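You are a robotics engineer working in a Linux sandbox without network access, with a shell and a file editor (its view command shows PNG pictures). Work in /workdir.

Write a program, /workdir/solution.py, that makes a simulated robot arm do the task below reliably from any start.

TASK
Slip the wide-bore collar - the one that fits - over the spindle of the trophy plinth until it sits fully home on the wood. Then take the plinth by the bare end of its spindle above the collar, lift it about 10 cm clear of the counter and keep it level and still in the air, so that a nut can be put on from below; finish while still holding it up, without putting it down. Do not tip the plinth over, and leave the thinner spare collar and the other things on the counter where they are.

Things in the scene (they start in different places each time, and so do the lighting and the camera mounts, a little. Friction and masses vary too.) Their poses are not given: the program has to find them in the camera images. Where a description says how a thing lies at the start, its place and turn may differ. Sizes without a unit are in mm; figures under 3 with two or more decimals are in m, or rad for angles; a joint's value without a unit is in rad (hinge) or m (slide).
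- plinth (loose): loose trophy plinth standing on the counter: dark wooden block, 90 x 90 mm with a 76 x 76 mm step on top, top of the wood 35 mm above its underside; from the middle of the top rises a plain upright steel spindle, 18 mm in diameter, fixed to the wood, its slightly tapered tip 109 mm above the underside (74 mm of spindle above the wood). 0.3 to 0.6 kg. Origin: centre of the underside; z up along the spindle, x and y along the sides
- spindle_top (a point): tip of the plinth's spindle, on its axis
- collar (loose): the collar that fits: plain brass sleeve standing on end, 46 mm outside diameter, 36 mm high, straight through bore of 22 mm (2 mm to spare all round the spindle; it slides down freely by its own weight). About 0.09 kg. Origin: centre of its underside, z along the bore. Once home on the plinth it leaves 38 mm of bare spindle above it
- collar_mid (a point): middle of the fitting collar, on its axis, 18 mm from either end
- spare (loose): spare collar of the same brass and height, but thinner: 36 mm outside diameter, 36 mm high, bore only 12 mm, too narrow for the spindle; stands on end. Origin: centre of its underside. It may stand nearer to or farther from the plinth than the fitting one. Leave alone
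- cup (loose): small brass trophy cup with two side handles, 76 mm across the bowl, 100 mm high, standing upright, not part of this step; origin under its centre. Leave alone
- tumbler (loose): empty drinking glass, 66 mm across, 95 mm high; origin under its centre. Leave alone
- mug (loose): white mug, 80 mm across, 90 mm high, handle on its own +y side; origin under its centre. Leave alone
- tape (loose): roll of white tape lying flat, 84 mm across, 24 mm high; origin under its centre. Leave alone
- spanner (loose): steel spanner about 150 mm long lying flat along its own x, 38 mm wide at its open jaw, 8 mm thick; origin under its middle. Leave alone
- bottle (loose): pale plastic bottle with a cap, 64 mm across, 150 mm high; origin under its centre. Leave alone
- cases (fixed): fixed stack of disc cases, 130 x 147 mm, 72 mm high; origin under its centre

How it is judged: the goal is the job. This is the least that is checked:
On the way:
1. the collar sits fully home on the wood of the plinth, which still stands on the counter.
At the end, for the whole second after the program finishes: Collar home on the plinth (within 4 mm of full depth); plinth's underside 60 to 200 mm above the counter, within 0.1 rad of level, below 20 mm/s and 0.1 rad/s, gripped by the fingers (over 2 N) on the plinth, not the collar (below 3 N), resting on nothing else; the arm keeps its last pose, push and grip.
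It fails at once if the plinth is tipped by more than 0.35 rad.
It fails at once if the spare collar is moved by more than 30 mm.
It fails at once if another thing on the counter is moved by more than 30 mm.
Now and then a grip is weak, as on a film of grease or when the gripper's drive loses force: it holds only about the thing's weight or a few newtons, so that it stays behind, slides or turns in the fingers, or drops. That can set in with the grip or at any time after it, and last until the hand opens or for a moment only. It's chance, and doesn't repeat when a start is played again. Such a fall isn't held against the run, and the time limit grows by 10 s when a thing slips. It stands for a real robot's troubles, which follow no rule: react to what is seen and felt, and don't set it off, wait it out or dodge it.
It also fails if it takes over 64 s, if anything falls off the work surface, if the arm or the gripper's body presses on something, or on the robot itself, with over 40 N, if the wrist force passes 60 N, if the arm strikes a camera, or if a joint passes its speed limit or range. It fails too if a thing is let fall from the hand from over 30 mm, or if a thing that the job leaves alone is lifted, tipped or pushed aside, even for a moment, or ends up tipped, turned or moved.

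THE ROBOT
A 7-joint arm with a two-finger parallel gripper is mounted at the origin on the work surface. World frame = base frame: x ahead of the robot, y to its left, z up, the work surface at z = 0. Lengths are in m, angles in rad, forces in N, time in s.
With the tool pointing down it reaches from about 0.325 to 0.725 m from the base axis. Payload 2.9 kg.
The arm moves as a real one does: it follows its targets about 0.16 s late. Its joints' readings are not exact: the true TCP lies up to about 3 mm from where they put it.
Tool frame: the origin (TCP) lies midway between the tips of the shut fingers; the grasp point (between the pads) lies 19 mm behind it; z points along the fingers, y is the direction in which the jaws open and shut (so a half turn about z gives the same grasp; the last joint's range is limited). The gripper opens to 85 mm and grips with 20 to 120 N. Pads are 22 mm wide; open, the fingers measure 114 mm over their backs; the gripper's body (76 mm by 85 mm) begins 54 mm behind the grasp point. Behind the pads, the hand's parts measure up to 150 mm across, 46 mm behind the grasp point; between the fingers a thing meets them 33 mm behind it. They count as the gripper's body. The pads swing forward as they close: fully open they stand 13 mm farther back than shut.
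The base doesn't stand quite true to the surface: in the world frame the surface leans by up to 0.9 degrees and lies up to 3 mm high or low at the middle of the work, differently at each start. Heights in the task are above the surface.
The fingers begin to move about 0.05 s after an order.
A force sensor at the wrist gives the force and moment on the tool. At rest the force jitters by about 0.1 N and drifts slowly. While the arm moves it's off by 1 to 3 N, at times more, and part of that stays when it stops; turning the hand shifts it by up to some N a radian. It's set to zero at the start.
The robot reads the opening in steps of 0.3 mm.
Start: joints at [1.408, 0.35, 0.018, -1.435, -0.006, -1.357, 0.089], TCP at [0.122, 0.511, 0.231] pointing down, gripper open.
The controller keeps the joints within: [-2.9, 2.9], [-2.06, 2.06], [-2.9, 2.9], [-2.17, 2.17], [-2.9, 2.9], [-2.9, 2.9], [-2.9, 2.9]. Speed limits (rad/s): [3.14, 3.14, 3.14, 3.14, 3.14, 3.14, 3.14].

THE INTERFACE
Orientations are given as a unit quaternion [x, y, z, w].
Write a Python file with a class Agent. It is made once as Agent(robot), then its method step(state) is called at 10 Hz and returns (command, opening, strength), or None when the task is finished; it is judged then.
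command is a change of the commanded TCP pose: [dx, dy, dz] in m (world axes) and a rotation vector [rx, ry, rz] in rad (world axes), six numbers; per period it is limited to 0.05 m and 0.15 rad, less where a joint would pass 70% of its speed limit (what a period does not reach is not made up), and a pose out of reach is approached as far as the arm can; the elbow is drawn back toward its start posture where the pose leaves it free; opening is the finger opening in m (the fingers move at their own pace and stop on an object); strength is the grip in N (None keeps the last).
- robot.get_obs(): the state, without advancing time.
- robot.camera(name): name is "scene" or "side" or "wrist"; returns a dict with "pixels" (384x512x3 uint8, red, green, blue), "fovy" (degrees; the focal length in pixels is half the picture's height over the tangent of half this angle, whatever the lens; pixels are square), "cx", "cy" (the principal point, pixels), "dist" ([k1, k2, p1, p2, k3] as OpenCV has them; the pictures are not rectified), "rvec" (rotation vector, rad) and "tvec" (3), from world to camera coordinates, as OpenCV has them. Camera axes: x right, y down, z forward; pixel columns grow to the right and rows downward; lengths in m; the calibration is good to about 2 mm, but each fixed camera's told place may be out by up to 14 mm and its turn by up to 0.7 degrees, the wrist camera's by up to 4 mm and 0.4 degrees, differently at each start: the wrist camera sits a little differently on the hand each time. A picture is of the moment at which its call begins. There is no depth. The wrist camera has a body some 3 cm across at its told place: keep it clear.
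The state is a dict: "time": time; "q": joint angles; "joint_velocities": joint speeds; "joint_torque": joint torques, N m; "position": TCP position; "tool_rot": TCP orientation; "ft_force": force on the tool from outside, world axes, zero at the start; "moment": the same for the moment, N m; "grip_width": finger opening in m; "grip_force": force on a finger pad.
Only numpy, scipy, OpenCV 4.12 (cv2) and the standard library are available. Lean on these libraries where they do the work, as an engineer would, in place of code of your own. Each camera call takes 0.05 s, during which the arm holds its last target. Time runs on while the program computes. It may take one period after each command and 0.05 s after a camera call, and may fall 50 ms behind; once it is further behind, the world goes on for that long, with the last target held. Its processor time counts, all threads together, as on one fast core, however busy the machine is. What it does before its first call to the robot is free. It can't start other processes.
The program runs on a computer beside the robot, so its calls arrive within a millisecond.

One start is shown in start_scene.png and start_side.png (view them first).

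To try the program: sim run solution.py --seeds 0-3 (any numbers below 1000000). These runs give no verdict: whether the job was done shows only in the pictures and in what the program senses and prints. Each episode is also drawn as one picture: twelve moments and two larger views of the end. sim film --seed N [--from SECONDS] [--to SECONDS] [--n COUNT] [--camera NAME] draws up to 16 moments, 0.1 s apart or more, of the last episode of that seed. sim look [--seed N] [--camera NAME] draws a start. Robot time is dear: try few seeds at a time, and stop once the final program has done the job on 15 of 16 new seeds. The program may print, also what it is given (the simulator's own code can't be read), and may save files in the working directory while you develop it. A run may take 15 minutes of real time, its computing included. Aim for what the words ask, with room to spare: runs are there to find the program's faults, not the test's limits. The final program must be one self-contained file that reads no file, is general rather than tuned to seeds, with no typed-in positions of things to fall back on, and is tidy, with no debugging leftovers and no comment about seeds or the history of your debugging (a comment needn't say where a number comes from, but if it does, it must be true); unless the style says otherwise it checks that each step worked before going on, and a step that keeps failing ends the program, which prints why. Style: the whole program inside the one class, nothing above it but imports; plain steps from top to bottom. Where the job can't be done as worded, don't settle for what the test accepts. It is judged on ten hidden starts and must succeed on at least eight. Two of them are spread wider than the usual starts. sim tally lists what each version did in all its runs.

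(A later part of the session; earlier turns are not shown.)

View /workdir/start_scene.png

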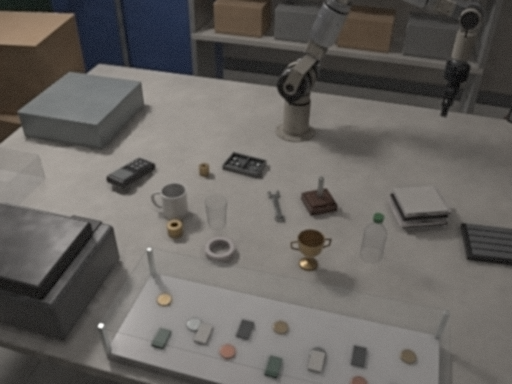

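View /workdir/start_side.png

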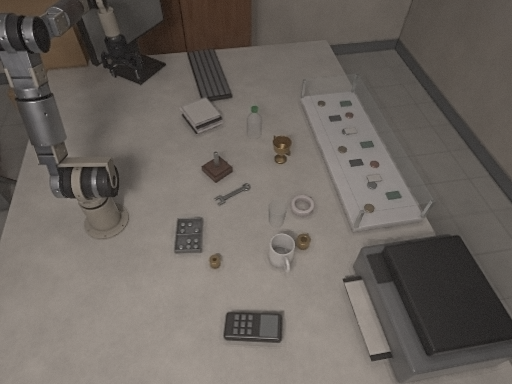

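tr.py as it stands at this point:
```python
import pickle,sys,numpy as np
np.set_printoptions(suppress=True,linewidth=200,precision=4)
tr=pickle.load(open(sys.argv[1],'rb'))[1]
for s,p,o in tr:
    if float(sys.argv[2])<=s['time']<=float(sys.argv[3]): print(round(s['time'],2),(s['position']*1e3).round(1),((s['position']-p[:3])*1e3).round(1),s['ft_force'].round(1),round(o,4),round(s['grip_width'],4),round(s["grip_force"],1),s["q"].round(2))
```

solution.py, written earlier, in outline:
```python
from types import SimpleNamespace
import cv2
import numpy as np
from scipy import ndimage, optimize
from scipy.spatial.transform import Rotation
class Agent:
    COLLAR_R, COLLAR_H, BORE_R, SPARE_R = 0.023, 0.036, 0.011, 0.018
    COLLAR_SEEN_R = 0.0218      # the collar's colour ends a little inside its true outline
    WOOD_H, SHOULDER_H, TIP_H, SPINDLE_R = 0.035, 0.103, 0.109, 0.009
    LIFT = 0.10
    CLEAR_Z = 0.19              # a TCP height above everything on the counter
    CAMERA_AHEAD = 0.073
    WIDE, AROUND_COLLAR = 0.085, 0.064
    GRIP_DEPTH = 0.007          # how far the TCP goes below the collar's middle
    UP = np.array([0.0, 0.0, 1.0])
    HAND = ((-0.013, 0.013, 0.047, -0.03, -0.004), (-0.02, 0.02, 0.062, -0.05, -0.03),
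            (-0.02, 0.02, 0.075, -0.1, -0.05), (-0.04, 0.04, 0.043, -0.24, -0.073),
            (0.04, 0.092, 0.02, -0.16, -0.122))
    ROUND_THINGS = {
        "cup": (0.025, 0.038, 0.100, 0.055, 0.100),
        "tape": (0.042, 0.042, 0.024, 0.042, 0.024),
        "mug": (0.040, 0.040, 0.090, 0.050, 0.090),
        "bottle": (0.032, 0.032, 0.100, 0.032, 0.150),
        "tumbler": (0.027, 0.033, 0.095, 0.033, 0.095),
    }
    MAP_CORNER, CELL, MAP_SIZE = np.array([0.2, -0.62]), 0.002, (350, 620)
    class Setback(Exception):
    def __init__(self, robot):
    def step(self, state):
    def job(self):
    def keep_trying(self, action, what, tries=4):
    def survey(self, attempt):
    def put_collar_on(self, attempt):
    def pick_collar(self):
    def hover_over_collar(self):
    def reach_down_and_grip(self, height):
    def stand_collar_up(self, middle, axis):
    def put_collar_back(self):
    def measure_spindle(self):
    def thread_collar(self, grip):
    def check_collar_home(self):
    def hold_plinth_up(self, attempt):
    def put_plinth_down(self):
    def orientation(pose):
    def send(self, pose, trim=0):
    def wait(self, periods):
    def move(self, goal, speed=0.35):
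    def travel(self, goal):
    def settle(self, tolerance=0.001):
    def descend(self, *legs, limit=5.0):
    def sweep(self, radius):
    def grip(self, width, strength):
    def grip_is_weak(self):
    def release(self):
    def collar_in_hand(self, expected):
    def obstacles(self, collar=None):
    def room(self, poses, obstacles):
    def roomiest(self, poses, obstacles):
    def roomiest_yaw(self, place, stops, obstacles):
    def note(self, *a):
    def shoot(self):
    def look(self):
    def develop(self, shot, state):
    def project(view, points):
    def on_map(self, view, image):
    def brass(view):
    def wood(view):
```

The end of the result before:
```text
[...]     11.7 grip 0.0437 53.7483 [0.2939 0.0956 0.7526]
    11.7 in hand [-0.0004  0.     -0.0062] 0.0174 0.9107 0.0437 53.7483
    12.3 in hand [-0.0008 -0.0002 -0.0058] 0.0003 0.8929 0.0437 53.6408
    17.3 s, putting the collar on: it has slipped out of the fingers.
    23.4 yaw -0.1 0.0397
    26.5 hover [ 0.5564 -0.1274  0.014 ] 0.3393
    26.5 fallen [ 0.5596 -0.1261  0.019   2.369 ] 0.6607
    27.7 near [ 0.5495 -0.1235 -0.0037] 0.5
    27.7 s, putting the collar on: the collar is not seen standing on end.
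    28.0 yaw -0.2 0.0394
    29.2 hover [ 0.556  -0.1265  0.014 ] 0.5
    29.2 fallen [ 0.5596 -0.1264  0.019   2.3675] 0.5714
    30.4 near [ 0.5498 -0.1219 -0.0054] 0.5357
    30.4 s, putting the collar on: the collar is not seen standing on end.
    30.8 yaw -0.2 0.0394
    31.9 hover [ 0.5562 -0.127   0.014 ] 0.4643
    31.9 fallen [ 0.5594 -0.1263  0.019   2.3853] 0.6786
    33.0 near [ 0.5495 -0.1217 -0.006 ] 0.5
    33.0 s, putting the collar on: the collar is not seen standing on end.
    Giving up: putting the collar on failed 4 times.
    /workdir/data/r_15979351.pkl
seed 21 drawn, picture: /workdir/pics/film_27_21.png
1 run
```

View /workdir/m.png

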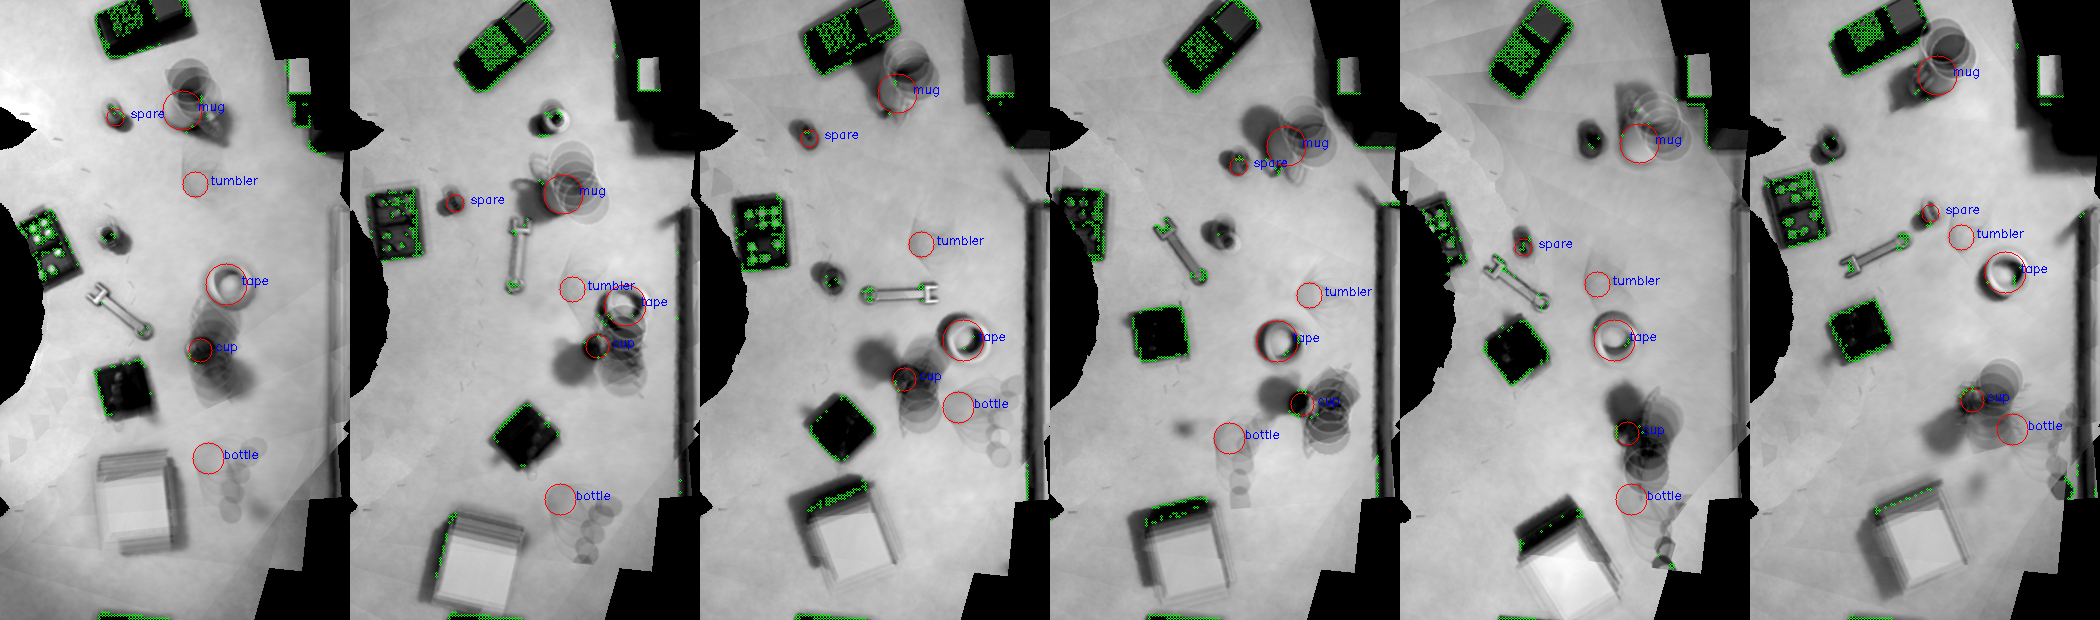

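```bash
cd /workdir; python3 - <<'E'
import pickle,cv2,numpy as np
rows=[]
for f in ('data/r_15789931.pkl','data/r_15979351.pkl'):
    L=pickle.load(open(f,'rb'))[0]
    rows.append(np.hstack([L[i][0]['pixels'][...,::-1] for i in (17,18,22,23)]))
cv2.imwrite('m.png',np.vstack(rows))
E
python3 tr.py data/r_15903363.pkl 39.5 48 | awk 'NR%2' | cut -c1-160; python3 - <<'E'
import pickle,numpy as np
for f in ('data/r_15903363.pkl','data/r_15979351.pkl'):
    tr=pickle.load(open(f,'rb'))[1]
    for s,p,o in tr:
        if np.abs(s['joint_velocities']).max()>1.1: print(round(s['time'],1),s['joint_velocities'].round(1),s['q'].round(2),p.round(2))
E
```

View /workdir/m.png

```text
39.57 [440.8  77.7 174.6] [ 0.1  0.5 12.3] [-0.   0.4 -5.7] 0 0.0157 78.2 [ 0.33  0.23 -0.07 -1.75  0.02 -1.16  0.08]
39.82 [444.9  78.3 171.5] [ 4.3  1.1 33.3] [ 0.3  0.9 -3.4] 0 0.0157 78.3 [ 0.33  0.23 -0.06 -1.76  0.02 -1.14  0.08]
40.02 [441.9  77.1 146.9] [ 1.3 -0.2 32.6] [-0.3  0.7 -5.1] 0 0.0157 78.2 [ 0.33  0.26 -0.07 -1.79  0.02 -1.08  0.08]
40.22 [442.1  76.9 122.6] [ 1.5 -0.3 22.4] [-0.  -0.2 -5.3] 0 0.0157 78.2 [ 0.33  0.29 -0.06 -1.83  0.02 -1.02  0.08]
40.42 [441.3  77.4 104.7] [ 0.6  0.2 12.5] [ 0.2  0.5 -5.5] 0 0.0157 78.2 [ 0.33  0.31 -0.06 -1.85  0.02 -0.98  0.08]
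40.62 [441.2  77.7  95.1] [ 0.6  0.5 10.9] [ 0.2  0.2 -5.4] 0 0.0157 78.2 [ 0.33  0.33 -0.06 -1.86  0.02 -0.95  0.08]
40.82 [441.1  77.7  86.8] [ 0.4  0.5 10.6] [ 0.3 -0.1 -5. ] 0 0.0157 78.1 [ 0.33  0.34 -0.07 -1.87  0.03 -0.93  0.07]
41.02 [441.   77.4  79. ] [0.3 0.1 4.7] [ 0.3  0.1 -5.2] 0 0.0157 78.2 [ 0.33  0.35 -0.07 -1.88  0.03 -0.91  0.07]
41.22 [440.9  77.2  75.2] [ 0.3 -0.   1. ] [-0.1 -0.  -5.3] 0.064 0.0157 78.2 [ 0.33  0.36 -0.07 -1.88  0.03 -0.9   0.07]
41.42 [441.5  76.9  75.3] [ 0.9 -0.3  1.1] [-0.1  0.3  1. ] 0.064 0.0365 0.0 [ 0.33  0.36 -0.07 -1.88  0.03 -0.9   0.07]
41.62 [441.5  76.9  75.2] [ 0.9 -0.4 -3. ] [0.2 0.2 0.8] 0.064 0.0639 0.0 [ 0.33  0.36 -0.07 -1.88  0.03 -0.9   0.07]
41.82 [440.3  76.4  75.2] [ -0.3  -0.9 -30. ] [ 0.5 -0.  -0.4] 0.064 0.0639 0.0 [ 0.33  0.36 -0.07 -1.88  0.03 -0.91  0.07]
42.02 [438.5  76.5  95.7] [ -2.1  -0.7 -43.3] [ 0.6  0.1 -0.4] 0.064 0.0639 0.0 [ 0.33  0.33 -0.07 -1.86  0.03 -0.96  0.07]
42.22 [439.   77.4 127.1] [ -1.6   0.1 -26.9] [-0.3  0.6  0.3] 0.064 0.0639 0.0 [ 0.33  0.29 -0.07 -1.82  0.03 -1.04  0.08]
42.42 [439.4  76.9 147.7] [13.2  2.2 -6.3] [ 0.2 -0.1  0.9] 0.064 0.0639 0.0 [ 0.33  0.26 -0.07 -1.79  0.02 -1.09  0.08]
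42.62 [432.4  76.2 155.1] [38.8  7.2  1.1] [0.5 0.6 0.1] 0.064 0.0639 0.0 [ 0.34  0.23 -0.07 -1.81  0.02 -1.1   0.08]
42.82 [403.2  71.  155.8] [35.6  6.6  1.8] [-0.4  0.3  0.4] 0.064 0.0639 0.0 [ 0.36  0.17 -0.09 -1.88  0.02 -1.09  0.09]
43.02 [375.4  66.1 156.1] [11.6  2.4  2.1] [-0.7  0.5  0.2] 0.064 0.0639 0.0 [ 0.38  0.11 -0.1  -1.95  0.01 -1.08  0.1 ]
43.22 [365.6  65.2 155.1] [1.8 1.5 1.1] [-0.3  0.   0.7] 0.064 0.0639 0.0 [ 0.39  0.09 -0.1  -1.98  0.01 -1.08  0.11]
43.42 [364.2  64.4 154.5] [-2.7  0.1  1. ] [ 0.2 -0.1  0.6] 0.064 0.0639 0.0 [ 0.39  0.08 -0.1  -1.98  0.01 -1.07  0.11]
43.67 [364.4  64.2 153.9] [-20.5  -3.1   3.2] [-0.9 -0.2  0.8] 0.064 0.0639 0.0 [ 0.39  0.09 -0.1  -1.98  0.01 -1.07  0.11]
43.87 [379.6  65.6 152.2] [-16.5  -3.6   3.2] [ 0.2 -0.5  1. ] 0.064 0.0639 0.0 [ 0.38  0.12 -0.1  -1.95  0.01 -1.07  0.1 ]
44.07 [394.   64.7 149.9] [-2.1 -4.4  0.9] [ 0.5 -0.9  0.5] 0.064 0.0639 0.0 [ 0.36  0.15 -0.1  -1.92  0.01 -1.07  0.09]
44.27 [396.9  68.  149.4] [ 0.8 -1.2  0.4] [0.2 0.1 0.4] 0.064 0.0639 0.0 [ 0.37  0.16 -0.1  -1.91  0.02 -1.07  0.09]
44.52 [397.7  68.3 149.5] [-13.9  -3.5   0.5] [-0.1  0.3  0.4] 0.064 0.0639 0.0 [ 0.37  0.16 -0.1  -1.91  0.02 -1.07  0.09]
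44.72 [407.8  72.7 149.6] [-28.7  -3.5   0.6] [-0.2  0.1  0.6] 0.064 0.0639 0.0 [ 0.36  0.19 -0.09 -1.88  0.02 -1.08  0.09]
44.92 [429.9  77.9 149.4] [-10.8   1.    8.4] [0.7 0.5 0.4] 0.064 0.0639 0.0 [ 0.35  0.24 -0.08 -1.82  0.02 -1.09  0.08]
45.12 [438.7  76.7 144. ] [-2.  -0.2 19. ] [-0.1  0.1  0.3] 0.064 0.0639 0.0 [ 0.34  0.26 -0.08 -1.8   0.02 -1.08  0.08]
45.32 [443.7  75.2 131. ] [ 2.9 -1.7 22. ] [-0.1  0.5  0.5] 0.064 0.0639 0.0 [ 0.33  0.28 -0.08 -1.81  0.02 -1.04  0.08]
45.52 [442.3  75.6 114.1] [ 1.5 -1.3 21.1] [ 0.1 -0.4  0.5] 0.064 0.0639 0.0 [ 0.33  0.3  -0.08 -1.83  0.03 -1.    0.07]
45.72 [441.6  75.9  97.7] [ 0.9 -1.  20.7] [0.  0.4 0.3] 0.064 0.0639 0.0 [ 0.33  0.33 -0.07 -1.85  0.03 -0.96  0.07]
45.92 [441.2  76.4  82.2] [ 0.4 -0.5  7.8] [0.3 0.6 0. ] 0.064 0.0639 0.0 [ 0.33  0.35 -0.07 -1.87  0.03 -0.92  0.07]
46.12 [441.1  76.8  75.8] [ 0.4 -0.1  1.4] [-0.1  0.1  0.3] 0.064 0.0639 0.0 [ 0.33  0.36 -0.07 -1.88  0.03 -0.91  0.07]
46.32 [441.1  76.9  75. ] [0.4 0.  0.6] [0.  0.2 0.5] 0.052 0.0639 0.0 [ 0.33  0.36 -0.07 -1.88  0.03 -0.9   0.07]
46.57 [441.1  76.9  74.9] [ 0.3 -0.   0.5] [0.  0.2 0.6] 0.028 0.046 0.0 [ 0.33  0.36 -0.07 -1.88  0.03 -0.9   0.07]
46.77 [441.1  76.9  74.8] [ 0.3 -0.   0.4] [-0.1  0.3  0.8] 0.014 0.0223 0.0 [ 0.33  0.36 -0.07 -1.88  0.03 -0.9   0.07]
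46.97 [441.1  77.   74.9] [0.3 0.  0.5] [0.1 0.4 2.7] 0 0.0172 22.9 [ 0.33  0.36 -0.07 -1.88  0.03 -0.9   0.07]
47.17 [441.1  77.   75. ] [0.3 0.1 0.7] [0.2 0.2 6. ] 0 0.0157 79.2 [ 0.33  0.36 -0.07 -1.88  0.03 -0.9   0.07]
47.42 [441.1  77.   75.1] [ 0.4  0.1 -4.3] [0.1 0.3 6.3] 0 0.0157 79.2 [ 0.33  0.36 -0.07 -1.88  0.03 -0.9   0.07]
47.62 [440.4  76.9  75.1] [ -0.4  -0.  -18.1] [ 3.7  0.8 -0.2] 0 0.0157 78.5 [ 0.33  0.36 -0.07 -1.88  0.03 -0.91  0.07]
47.82 [437.   76.8  85.8] [ -3.8  -0.1 -27.4] [-0.1 -0.2 -5.9] 0 0.0157 78.2 [ 0.33  0.34 -0.07 -1.87  0.03 -0.94  0.07]
```

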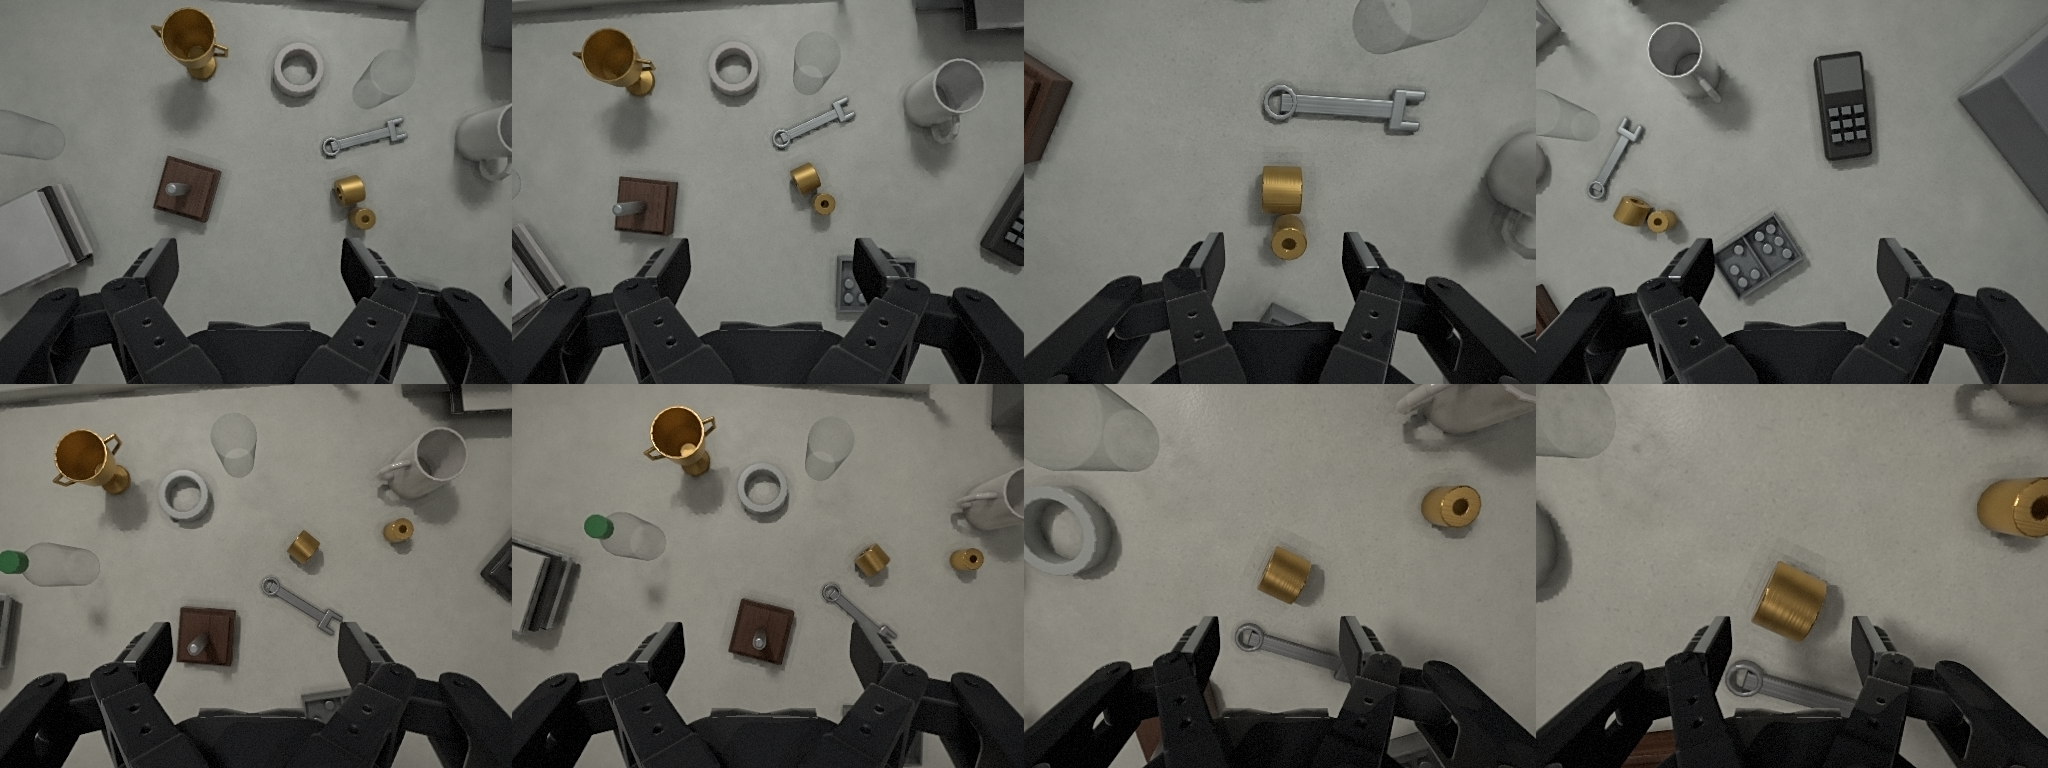

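```bash
cd /workdir; python3 - <<'E'
import pickle,numpy as np
np.set_printoptions(suppress=True,linewidth=200)
for f,a,b in (('data/r_15903363.pkl',10.2,12.1),('data/r_15979351.pkl',10,12),('old/r_15541734.pkl',10.4,12.2)):
    tr=pickle.load(open(f,'rb'))[1]
    v=np.array([s['joint_velocities'] for s,p,o in tr]); print(f,np.abs(v).max(0).round(2),[round(tr[i][0]['time'],1) for i in np.abs(v).argmax(0)])
    for s,p,o in tr:
        if a<s['time']<b: print(round(s['time'],1),s['joint_velocities'].round(2),s['q'][4:].round(3),round(o,3),round(s['grip_width'],4),round(s['grip_force'],1),s['ft_force'].round(1))
E
cat > dev6.py <<'E'
import pickle,glob,cv2,numpy as np,time
np.set_printoptions(suppress=True,linewidth=200,precision=3)
from solution import Agent
class Rb:
    def get_obs(s): return st0
Agent.note=lambda s,*a:print('  ',*a)
for f,I in (('data/r_15979351.pkl',(9,22,24,26)),('data/r_15789931.pkl',(9,22)),('data/r_15686176.pkl',(9,)),('data/r_15692098.pkl',(9,))):
    L,tr,th,col,sp,sh=pickle.load(open(f,'rb')); st0=L[0][1]
    a=Agent(Rb()); a.calibrate_camera([a.develop(*x) for x in L[:9]]); a.spindle=sp; a.things=th
    for i in I:
        v=a.develop(*L[i]); b=a.find_collars([v])
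        if not b: print('none'); continue
        b=min(b,key=lambda b:np.linalg.norm(b.xy-v.tcp[:2])); print(i,b)
        print(a.find_collar_pose(v,b.xy))
E
python3 dev6.py
```

```text
data/r_15903363.pkl [0.52 0.49 0.35 0.65 0.15 0.48 0.8 ] [4.1, 5.7, 0.7, 27.9, 5.8, 26.9, 14.3]
10.3 [-0.01  0.    0.02 -0.01 -0.01  0.    0.01] [ 0.018 -0.93   0.963] 0.064 0.0639 0.0 [-0.1 -0.   0.5]
10.4 [-0.01 -0.    0.02 -0.01 -0.02  0.    0.01] [ 0.017 -0.929  0.964] 0.052 0.0639 0.0 [ 0.2 -0.2  0.6]
10.5 [-0.01 -0.    0.02 -0.   -0.01  0.    0.01] [ 0.016 -0.929  0.965] 0.045 0.0582 0.0 [ 0.  -0.   0.5]
10.6 [-0.01 -0.    0.    0.01  0.03 -0.01  0.02] [ 0.014 -0.929  0.966] 0.038 0.0463 4.4 [-1.3 -0.4  4.1]
10.7 [-0.01  0.01  0.02  0.01 -0.02 -0.02  0.01] [ 0.012 -0.929  0.967] 0 0.0457 21.2 [0.5 0.5 6.2]
10.8 [-0.01  0.02  0.02 -0.02  0.01  0.05  0.02] [ 0.011 -0.928  0.969] 0 0.0443 47.7 [0.2 0.  4. ]
10.9 [-0.01  0.    0.02 -0.02 -0.02  0.03  0.02] [ 0.01  -0.927  0.967] 0 0.0445 12.4 [0.6 0.1 1.5]
11.0 [-0.01  0.    0.01 -0.01 -0.01  0.01  0.01] [ 0.009 -0.926  0.968] 0.064 0.0445 5.5 [ 0.3 -0.1  1. ]
11.1 [-0.01  0.    0.01 -0.01 -0.01 -0.    0.01] [ 0.008 -0.926  0.969] 0.064 0.0505 0.0 [0.2 0.1 0.4]
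11.2 [-0.01  0.    0.01 -0.   -0.01 -0.    0.01] [ 0.007 -0.926  0.97 ] 0.064 0.0636 0.0 [0.3 0.  0.5]
11.3 [-0.01 -0.    0.01 -0.   -0.01  0.    0.01] [ 0.006 -0.926  0.971] 0.052 0.0639 0.0 [0.2 0.2 0.7]
11.4 [-0.01  0.    0.01 -0.   -0.01  0.    0.01] [ 0.005 -0.926  0.972] 0.045 0.0582 0.0 [ 0.4 -0.1  0.4]
11.5 [-0.01 -0.01  0.01  0.   -0.01 -0.02  0.01] [ 0.004 -0.926  0.973] 0.038 0.0463 0.0 [ 0.4 -0.2 -0. ]
11.6 [-0.01 -0.    0.01  0.   -0.01 -0.01  0.01] [ 0.003 -0.927  0.974] 0 0.0443 23.4 [ 0.1 -0.  -0.3]
11.7 [-0.01 -0.01  0.01 -0.01 -0.01  0.    0.01] [ 0.002 -0.927  0.975] 0 0.0437 58.0 [ 0.2 -0.1 -0.4]
11.8 [-0.01 -0.01  0.01 -0.   -0.01 -0.    0.01] [ 0.001 -0.928  0.975] 0 0.0437 58.0 [ 0.2 -0.1 -0.4]
11.9 [-0.01 -0.    0.01 -0.   -0.01 -0.    0.01] [ 0.    -0.928  0.976] 0 0.0437 58.0 [ 0.1 -0.2 -0.4]
12.0 [-0.01 -0.02  0.01 -0.   -0.01 -0.03  0.  ] [-0.001 -0.928  0.977] 0 0.0437 58.0 [ 0.5 -0.1 -0.6]
data/r_15979351.pkl [0.52 0.65 0.36 0.71 0.63 0.91 0.67] [4.1, 19.5, 5.7, 14.0, 14.4, 14.0, 14.4]
10.1 [-0.01  0.    0.02 -0.01 -0.01  0.    0.01] [ 0.023 -0.905  0.359] 0.064 0.0639 0.0 [-0.1  0.3 -0.2]
10.2 [-0.01  0.    0.01 -0.01 -0.01  0.    0.01] [ 0.022 -0.905  0.36 ] 0.052 0.0639 0.0 [-0.2  0.1  0.1]
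10.3 [-0.01  0.    0.02 -0.   -0.01 -0.    0.01] [ 0.021 -0.904  0.361] 0.045 0.0582 0.0 [-0.2  0.2 -0.1]
10.4 [-0.01  0.    0.   -0.   -0.01 -0.   -0.02] [ 0.02  -0.905  0.362] 0.038 0.0463 1.2 [-0.6 -0.2  1.4]
10.5 [-0.01  0.01  0.02  0.01 -0.01 -0.02  0.  ] [ 0.018 -0.904  0.364] 0 0.0454 21.0 [0.  0.3 4.7]
10.6 [-0.01  0.01  0.02  0.01 -0.02 -0.02  0.01] [ 0.017 -0.903  0.368] 0 0.0445 51.5 [0.3 0.5 9. ]
10.7 [-0.02 -0.01  0.01 -0.01  0.    0.01 -0.  ] [ 0.016 -0.903  0.366] 0 0.0437 57.7 [ 0.1 -0.   3.2]
10.8 [-0.01 -0.    0.01 -0.01  0.   -0.   -0.03] [ 0.016 -0.902  0.359] 0.064 0.0448 3.7 [-0.  -0.2  0.5]
10.9 [-0.01  0.    0.01 -0.   -0.01  0.    0.02] [ 0.015 -0.902  0.362] 0.064 0.0505 0.0 [-0.2  0.1  0.3]
11.0 [-0.01 -0.01  0.01 -0.   -0.01 -0.    0.02] [ 0.014 -0.902  0.364] 0.064 0.0636 0.0 [-0.4  0.1  0. ]
11.1 [-0.01 -0.01  0.01 -0.   -0.01 -0.    0.01] [ 0.013 -0.902  0.365] 0.052 0.0639 0.0 [-0.4  0.   0.3]
11.2 [-0.01 -0.01  0.01 -0.   -0.01  0.    0.01] [ 0.012 -0.902  0.366] 0.045 0.0582 0.0 [-0.2 -0.1 -0. ]
11.3 [-0.01 -0.01  0.01 -0.   -0.01  0.    0.01] [ 0.012 -0.902  0.367] 0.038 0.0463 0.0 [-0.2  0.   0. ]
11.4 [-0.01  0.01  0.01  0.01 -0.   -0.04  0.01] [ 0.011 -0.902  0.368] 0 0.0443 21.8 [-0.2  0.  -0.6]
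11.5 [-0.01  0.    0.01  0.01 -0.01 -0.02  0.01] [ 0.01  -0.902  0.369] 0 0.0437 53.7 [0.1 0.1 0.6]
11.6 [-0.01  0.    0.01  0.   -0.01 -0.    0.01] [ 0.009 -0.903  0.37 ] 0 0.0437 53.8 [0.1 0.2 1.1]
11.7 [-0.01 -0.    0.01 -0.01 -0.01 -0.    0.01] [ 0.009 -0.902  0.37 ] 0 0.0437 53.7 [0.3 0.1 0.8]
11.9 [-0.   -0.01  0.01 -0.    0.   -0.03  0.  ] [ 0.008 -0.904  0.371] 0 0.0437 53.7 [-0.3  0.  -0.9]
12.0 [-0.   -0.05  0.01 -0.    0.   -0.08  0.01] [ 0.008 -0.909  0.371] 0 0.0437 53.6 [-0.3 -0.  -1. ]
old/r_15541734.pkl [0.55 0.38 0.38 0.3  0.08 0.54 0.49] [14.3, 0.6, 5.7, 5.4, 5.1, 13.2, 14.3]
10.4 [-0.   -0.    0.01 -0.01  0.    0.01  0.  ] [ 0.048 -0.767  0.049] 0.064 0.0639 0.0 [ 0.2 -0.  -0.1]
10.5 [-0.    0.    0.   -0.01  0.01  0.    0.  ] [ 0.048 -0.766  0.05 ] 0.064 0.0639 0.0 [ 0.3  0.1 -0.1]
10.6 [-0.  0.  0. -0.  0.  0.  0.] [ 0.049 -0.766  0.05 ] 0.052 0.0639 0.0 [ 0.2 -0.1  0.1]
10.7 [-0.  0.  0. -0.  0.  0.  0.] [ 0.049 -0.766  0.05 ] 0.045 0.0582 0.0 [ 0.2 -0.  -0.1]
10.8 [-0.    0.    0.   -0.   -0.06 -0.02 -0.01] [ 0.049 -0.766  0.05 ] 0.038 0.0463 0.9 [0.3 0.2 0.8]
10.9 [ 0.  0. -0. -0. -0.  0. -0.] [ 0.049 -0.766  0.049] 0 0.0451 20.7 [0.1 0.1 3.6]
11.0 [ 0.    0.01  0.    0.01 -0.   -0.01  0.  ] [ 0.049 -0.766  0.048] 0 0.0443 52.4 [0.2 0.3 9.1]
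11.1 [-0.01 -0.    0.01 -0.    0.01  0.   -0.01] [ 0.049 -0.766  0.057] 0 0.0437 59.7 [0.5 0.5 3.9]
11.2 [-0.    0.    0.01 -0.   -0.   -0.   -0.02] [ 0.049 -0.766  0.057] 0.064 0.0448 2.8 [0.4 0.3 0.2]
11.3 [-0.   -0.    0.   -0.   -0.    0.   -0.01] [ 0.049 -0.766  0.055] 0.064 0.0505 0.0 [0.1 0.4 0.3]
11.4 [-0.   -0.    0.   -0.    0.   -0.   -0.01] [ 0.049 -0.766  0.054] 0.064 0.0636 0.0 [0.2 0.3 0.2]
11.5 [-0.  0.  0.  0. -0.  0. -0.] [ 0.049 -0.766  0.053] 0.052 0.0639 0.0 [ 0.1  0.3 -0. ]
11.6 [-0. -0.  0. -0.  0. -0. -0.] [ 0.049 -0.766  0.053] 0.045 0.0582 0.0 [0.1 0.3 0.1]
11.7 [-0.  0.  0. -0.  0.  0. -0.] [ 0.049 -0.766  0.053] 0.038 0.0463 0.0 [0.3 0.2 0.2]
11.8 [-0.    0.01  0.01  0.05 -0.01 -0.09  0.01] [ 0.047 -0.765  0.053] 0 0.0443 22.5 [0.4 0.2 5.8]
11.9 [ 0.    0.01  0.    0.02 -0.01 -0.03  0.01] [ 0.047 -0.764  0.053] 0 0.044 51.8 [ 0.2 -0.3  6.1]
12.0 [-0.    0.   -0.    0.01 -0.   -0.   -0.  ] [ 0.047 -0.765  0.053] 0 0.044 51.9 [0.1 0.6 5.7]
12.1 [-0.  0.  0.  0.  0. -0.  0.] [ 0.047 -0.765  0.053] 0 0.044 51.9 [-0.1 -0.2  6.5]
   camera [0.    0.    0.001] 1.0
9 namespace(xy=array([ 0.541, -0.143]), width=0.04787609353661537, length=0.048719003796577454, slant=np.float64(0.08132080025068406))
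   hover [ 0.545 -0.145  0.019] 0.8571428571428571
(array([ 0.545, -0.145,  0.019]), array([0., 0., 1.]))
22 namespace(xy=array([ 0.558, -0.127]), width=0.04086074233055115, length=0.04552340880036354, slant=np.float64(0.07612494219595342))
   hover [ 0.556 -0.127  0.014] 0.3392857142857143
   fallen [ 0.56  -0.126  0.019  2.369] 0.6607142857142857
(array([ 0.556, -0.127,  0.014]), array([0., 0., 1.]))
24 namespace(xy=array([ 0.558, -0.126]), width=0.03971588984131813, length=0.04573819786310196, slant=np.float64(0.0732844924578895))
   hover [ 0.556 -0.127  0.014] 0.5
   fallen [ 0.56  -0.126  0.019  2.367] 0.5714285714285714
(array([ 0.556, -0.127,  0.014]), array([0., 0., 1.]))
26 namespace(xy=array([ 0.558, -0.126]), width=0.03973738104104996, length=0.04572432488203049, slant=np.float64(0.0733016354821603))
   hover [ 0.556 -0.127  0.014] 0.4642857142857143
   fallen [ 0.559 -0.126  0.019  2.385] 0.6785714285714286
(array([ 0.556, -0.127,  0.014]), array([0., 0., 1.]))
   camera [ 0.001 -0.002 -0.001] 1.0
9 namespace(xy=array([ 0.558, -0.186]), width=0.04808998480439186, length=0.04812667891383171, slant=np.float64(0.0798820622858684))
   hover [ 0.561 -0.186  0.017] 0.8928571428571429
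(array([ 0.561, -0.186,  0.017]), array([0., 0., 1.]))
none
   camera [ 0.001 -0.002 -0.001] 1.0
9 namespace(xy=array([ 0.558, -0.186]), width=0.047465670853853226, length=0.04812575876712799, slant=np.float64(0.07997441749562352))
   hover [ 0.561 -0.187  0.017] 0.875
(array([ 0.561, -0.187,  0.017]), array([0., 0., 1.]))
   camera [0.005 0.002 0.001] 1.0
9 namespace(xy=array([ 0.569, -0.123]), width=0.04679284244775772, length=0.04734282195568085, slant=np.float64(0.08118743524881232))
   hover [ 0.57  -0.125  0.015] 0.8571428571428571
(array([ 0.57 , -0.125,  0.015]), array([0., 0., 1.]))
```

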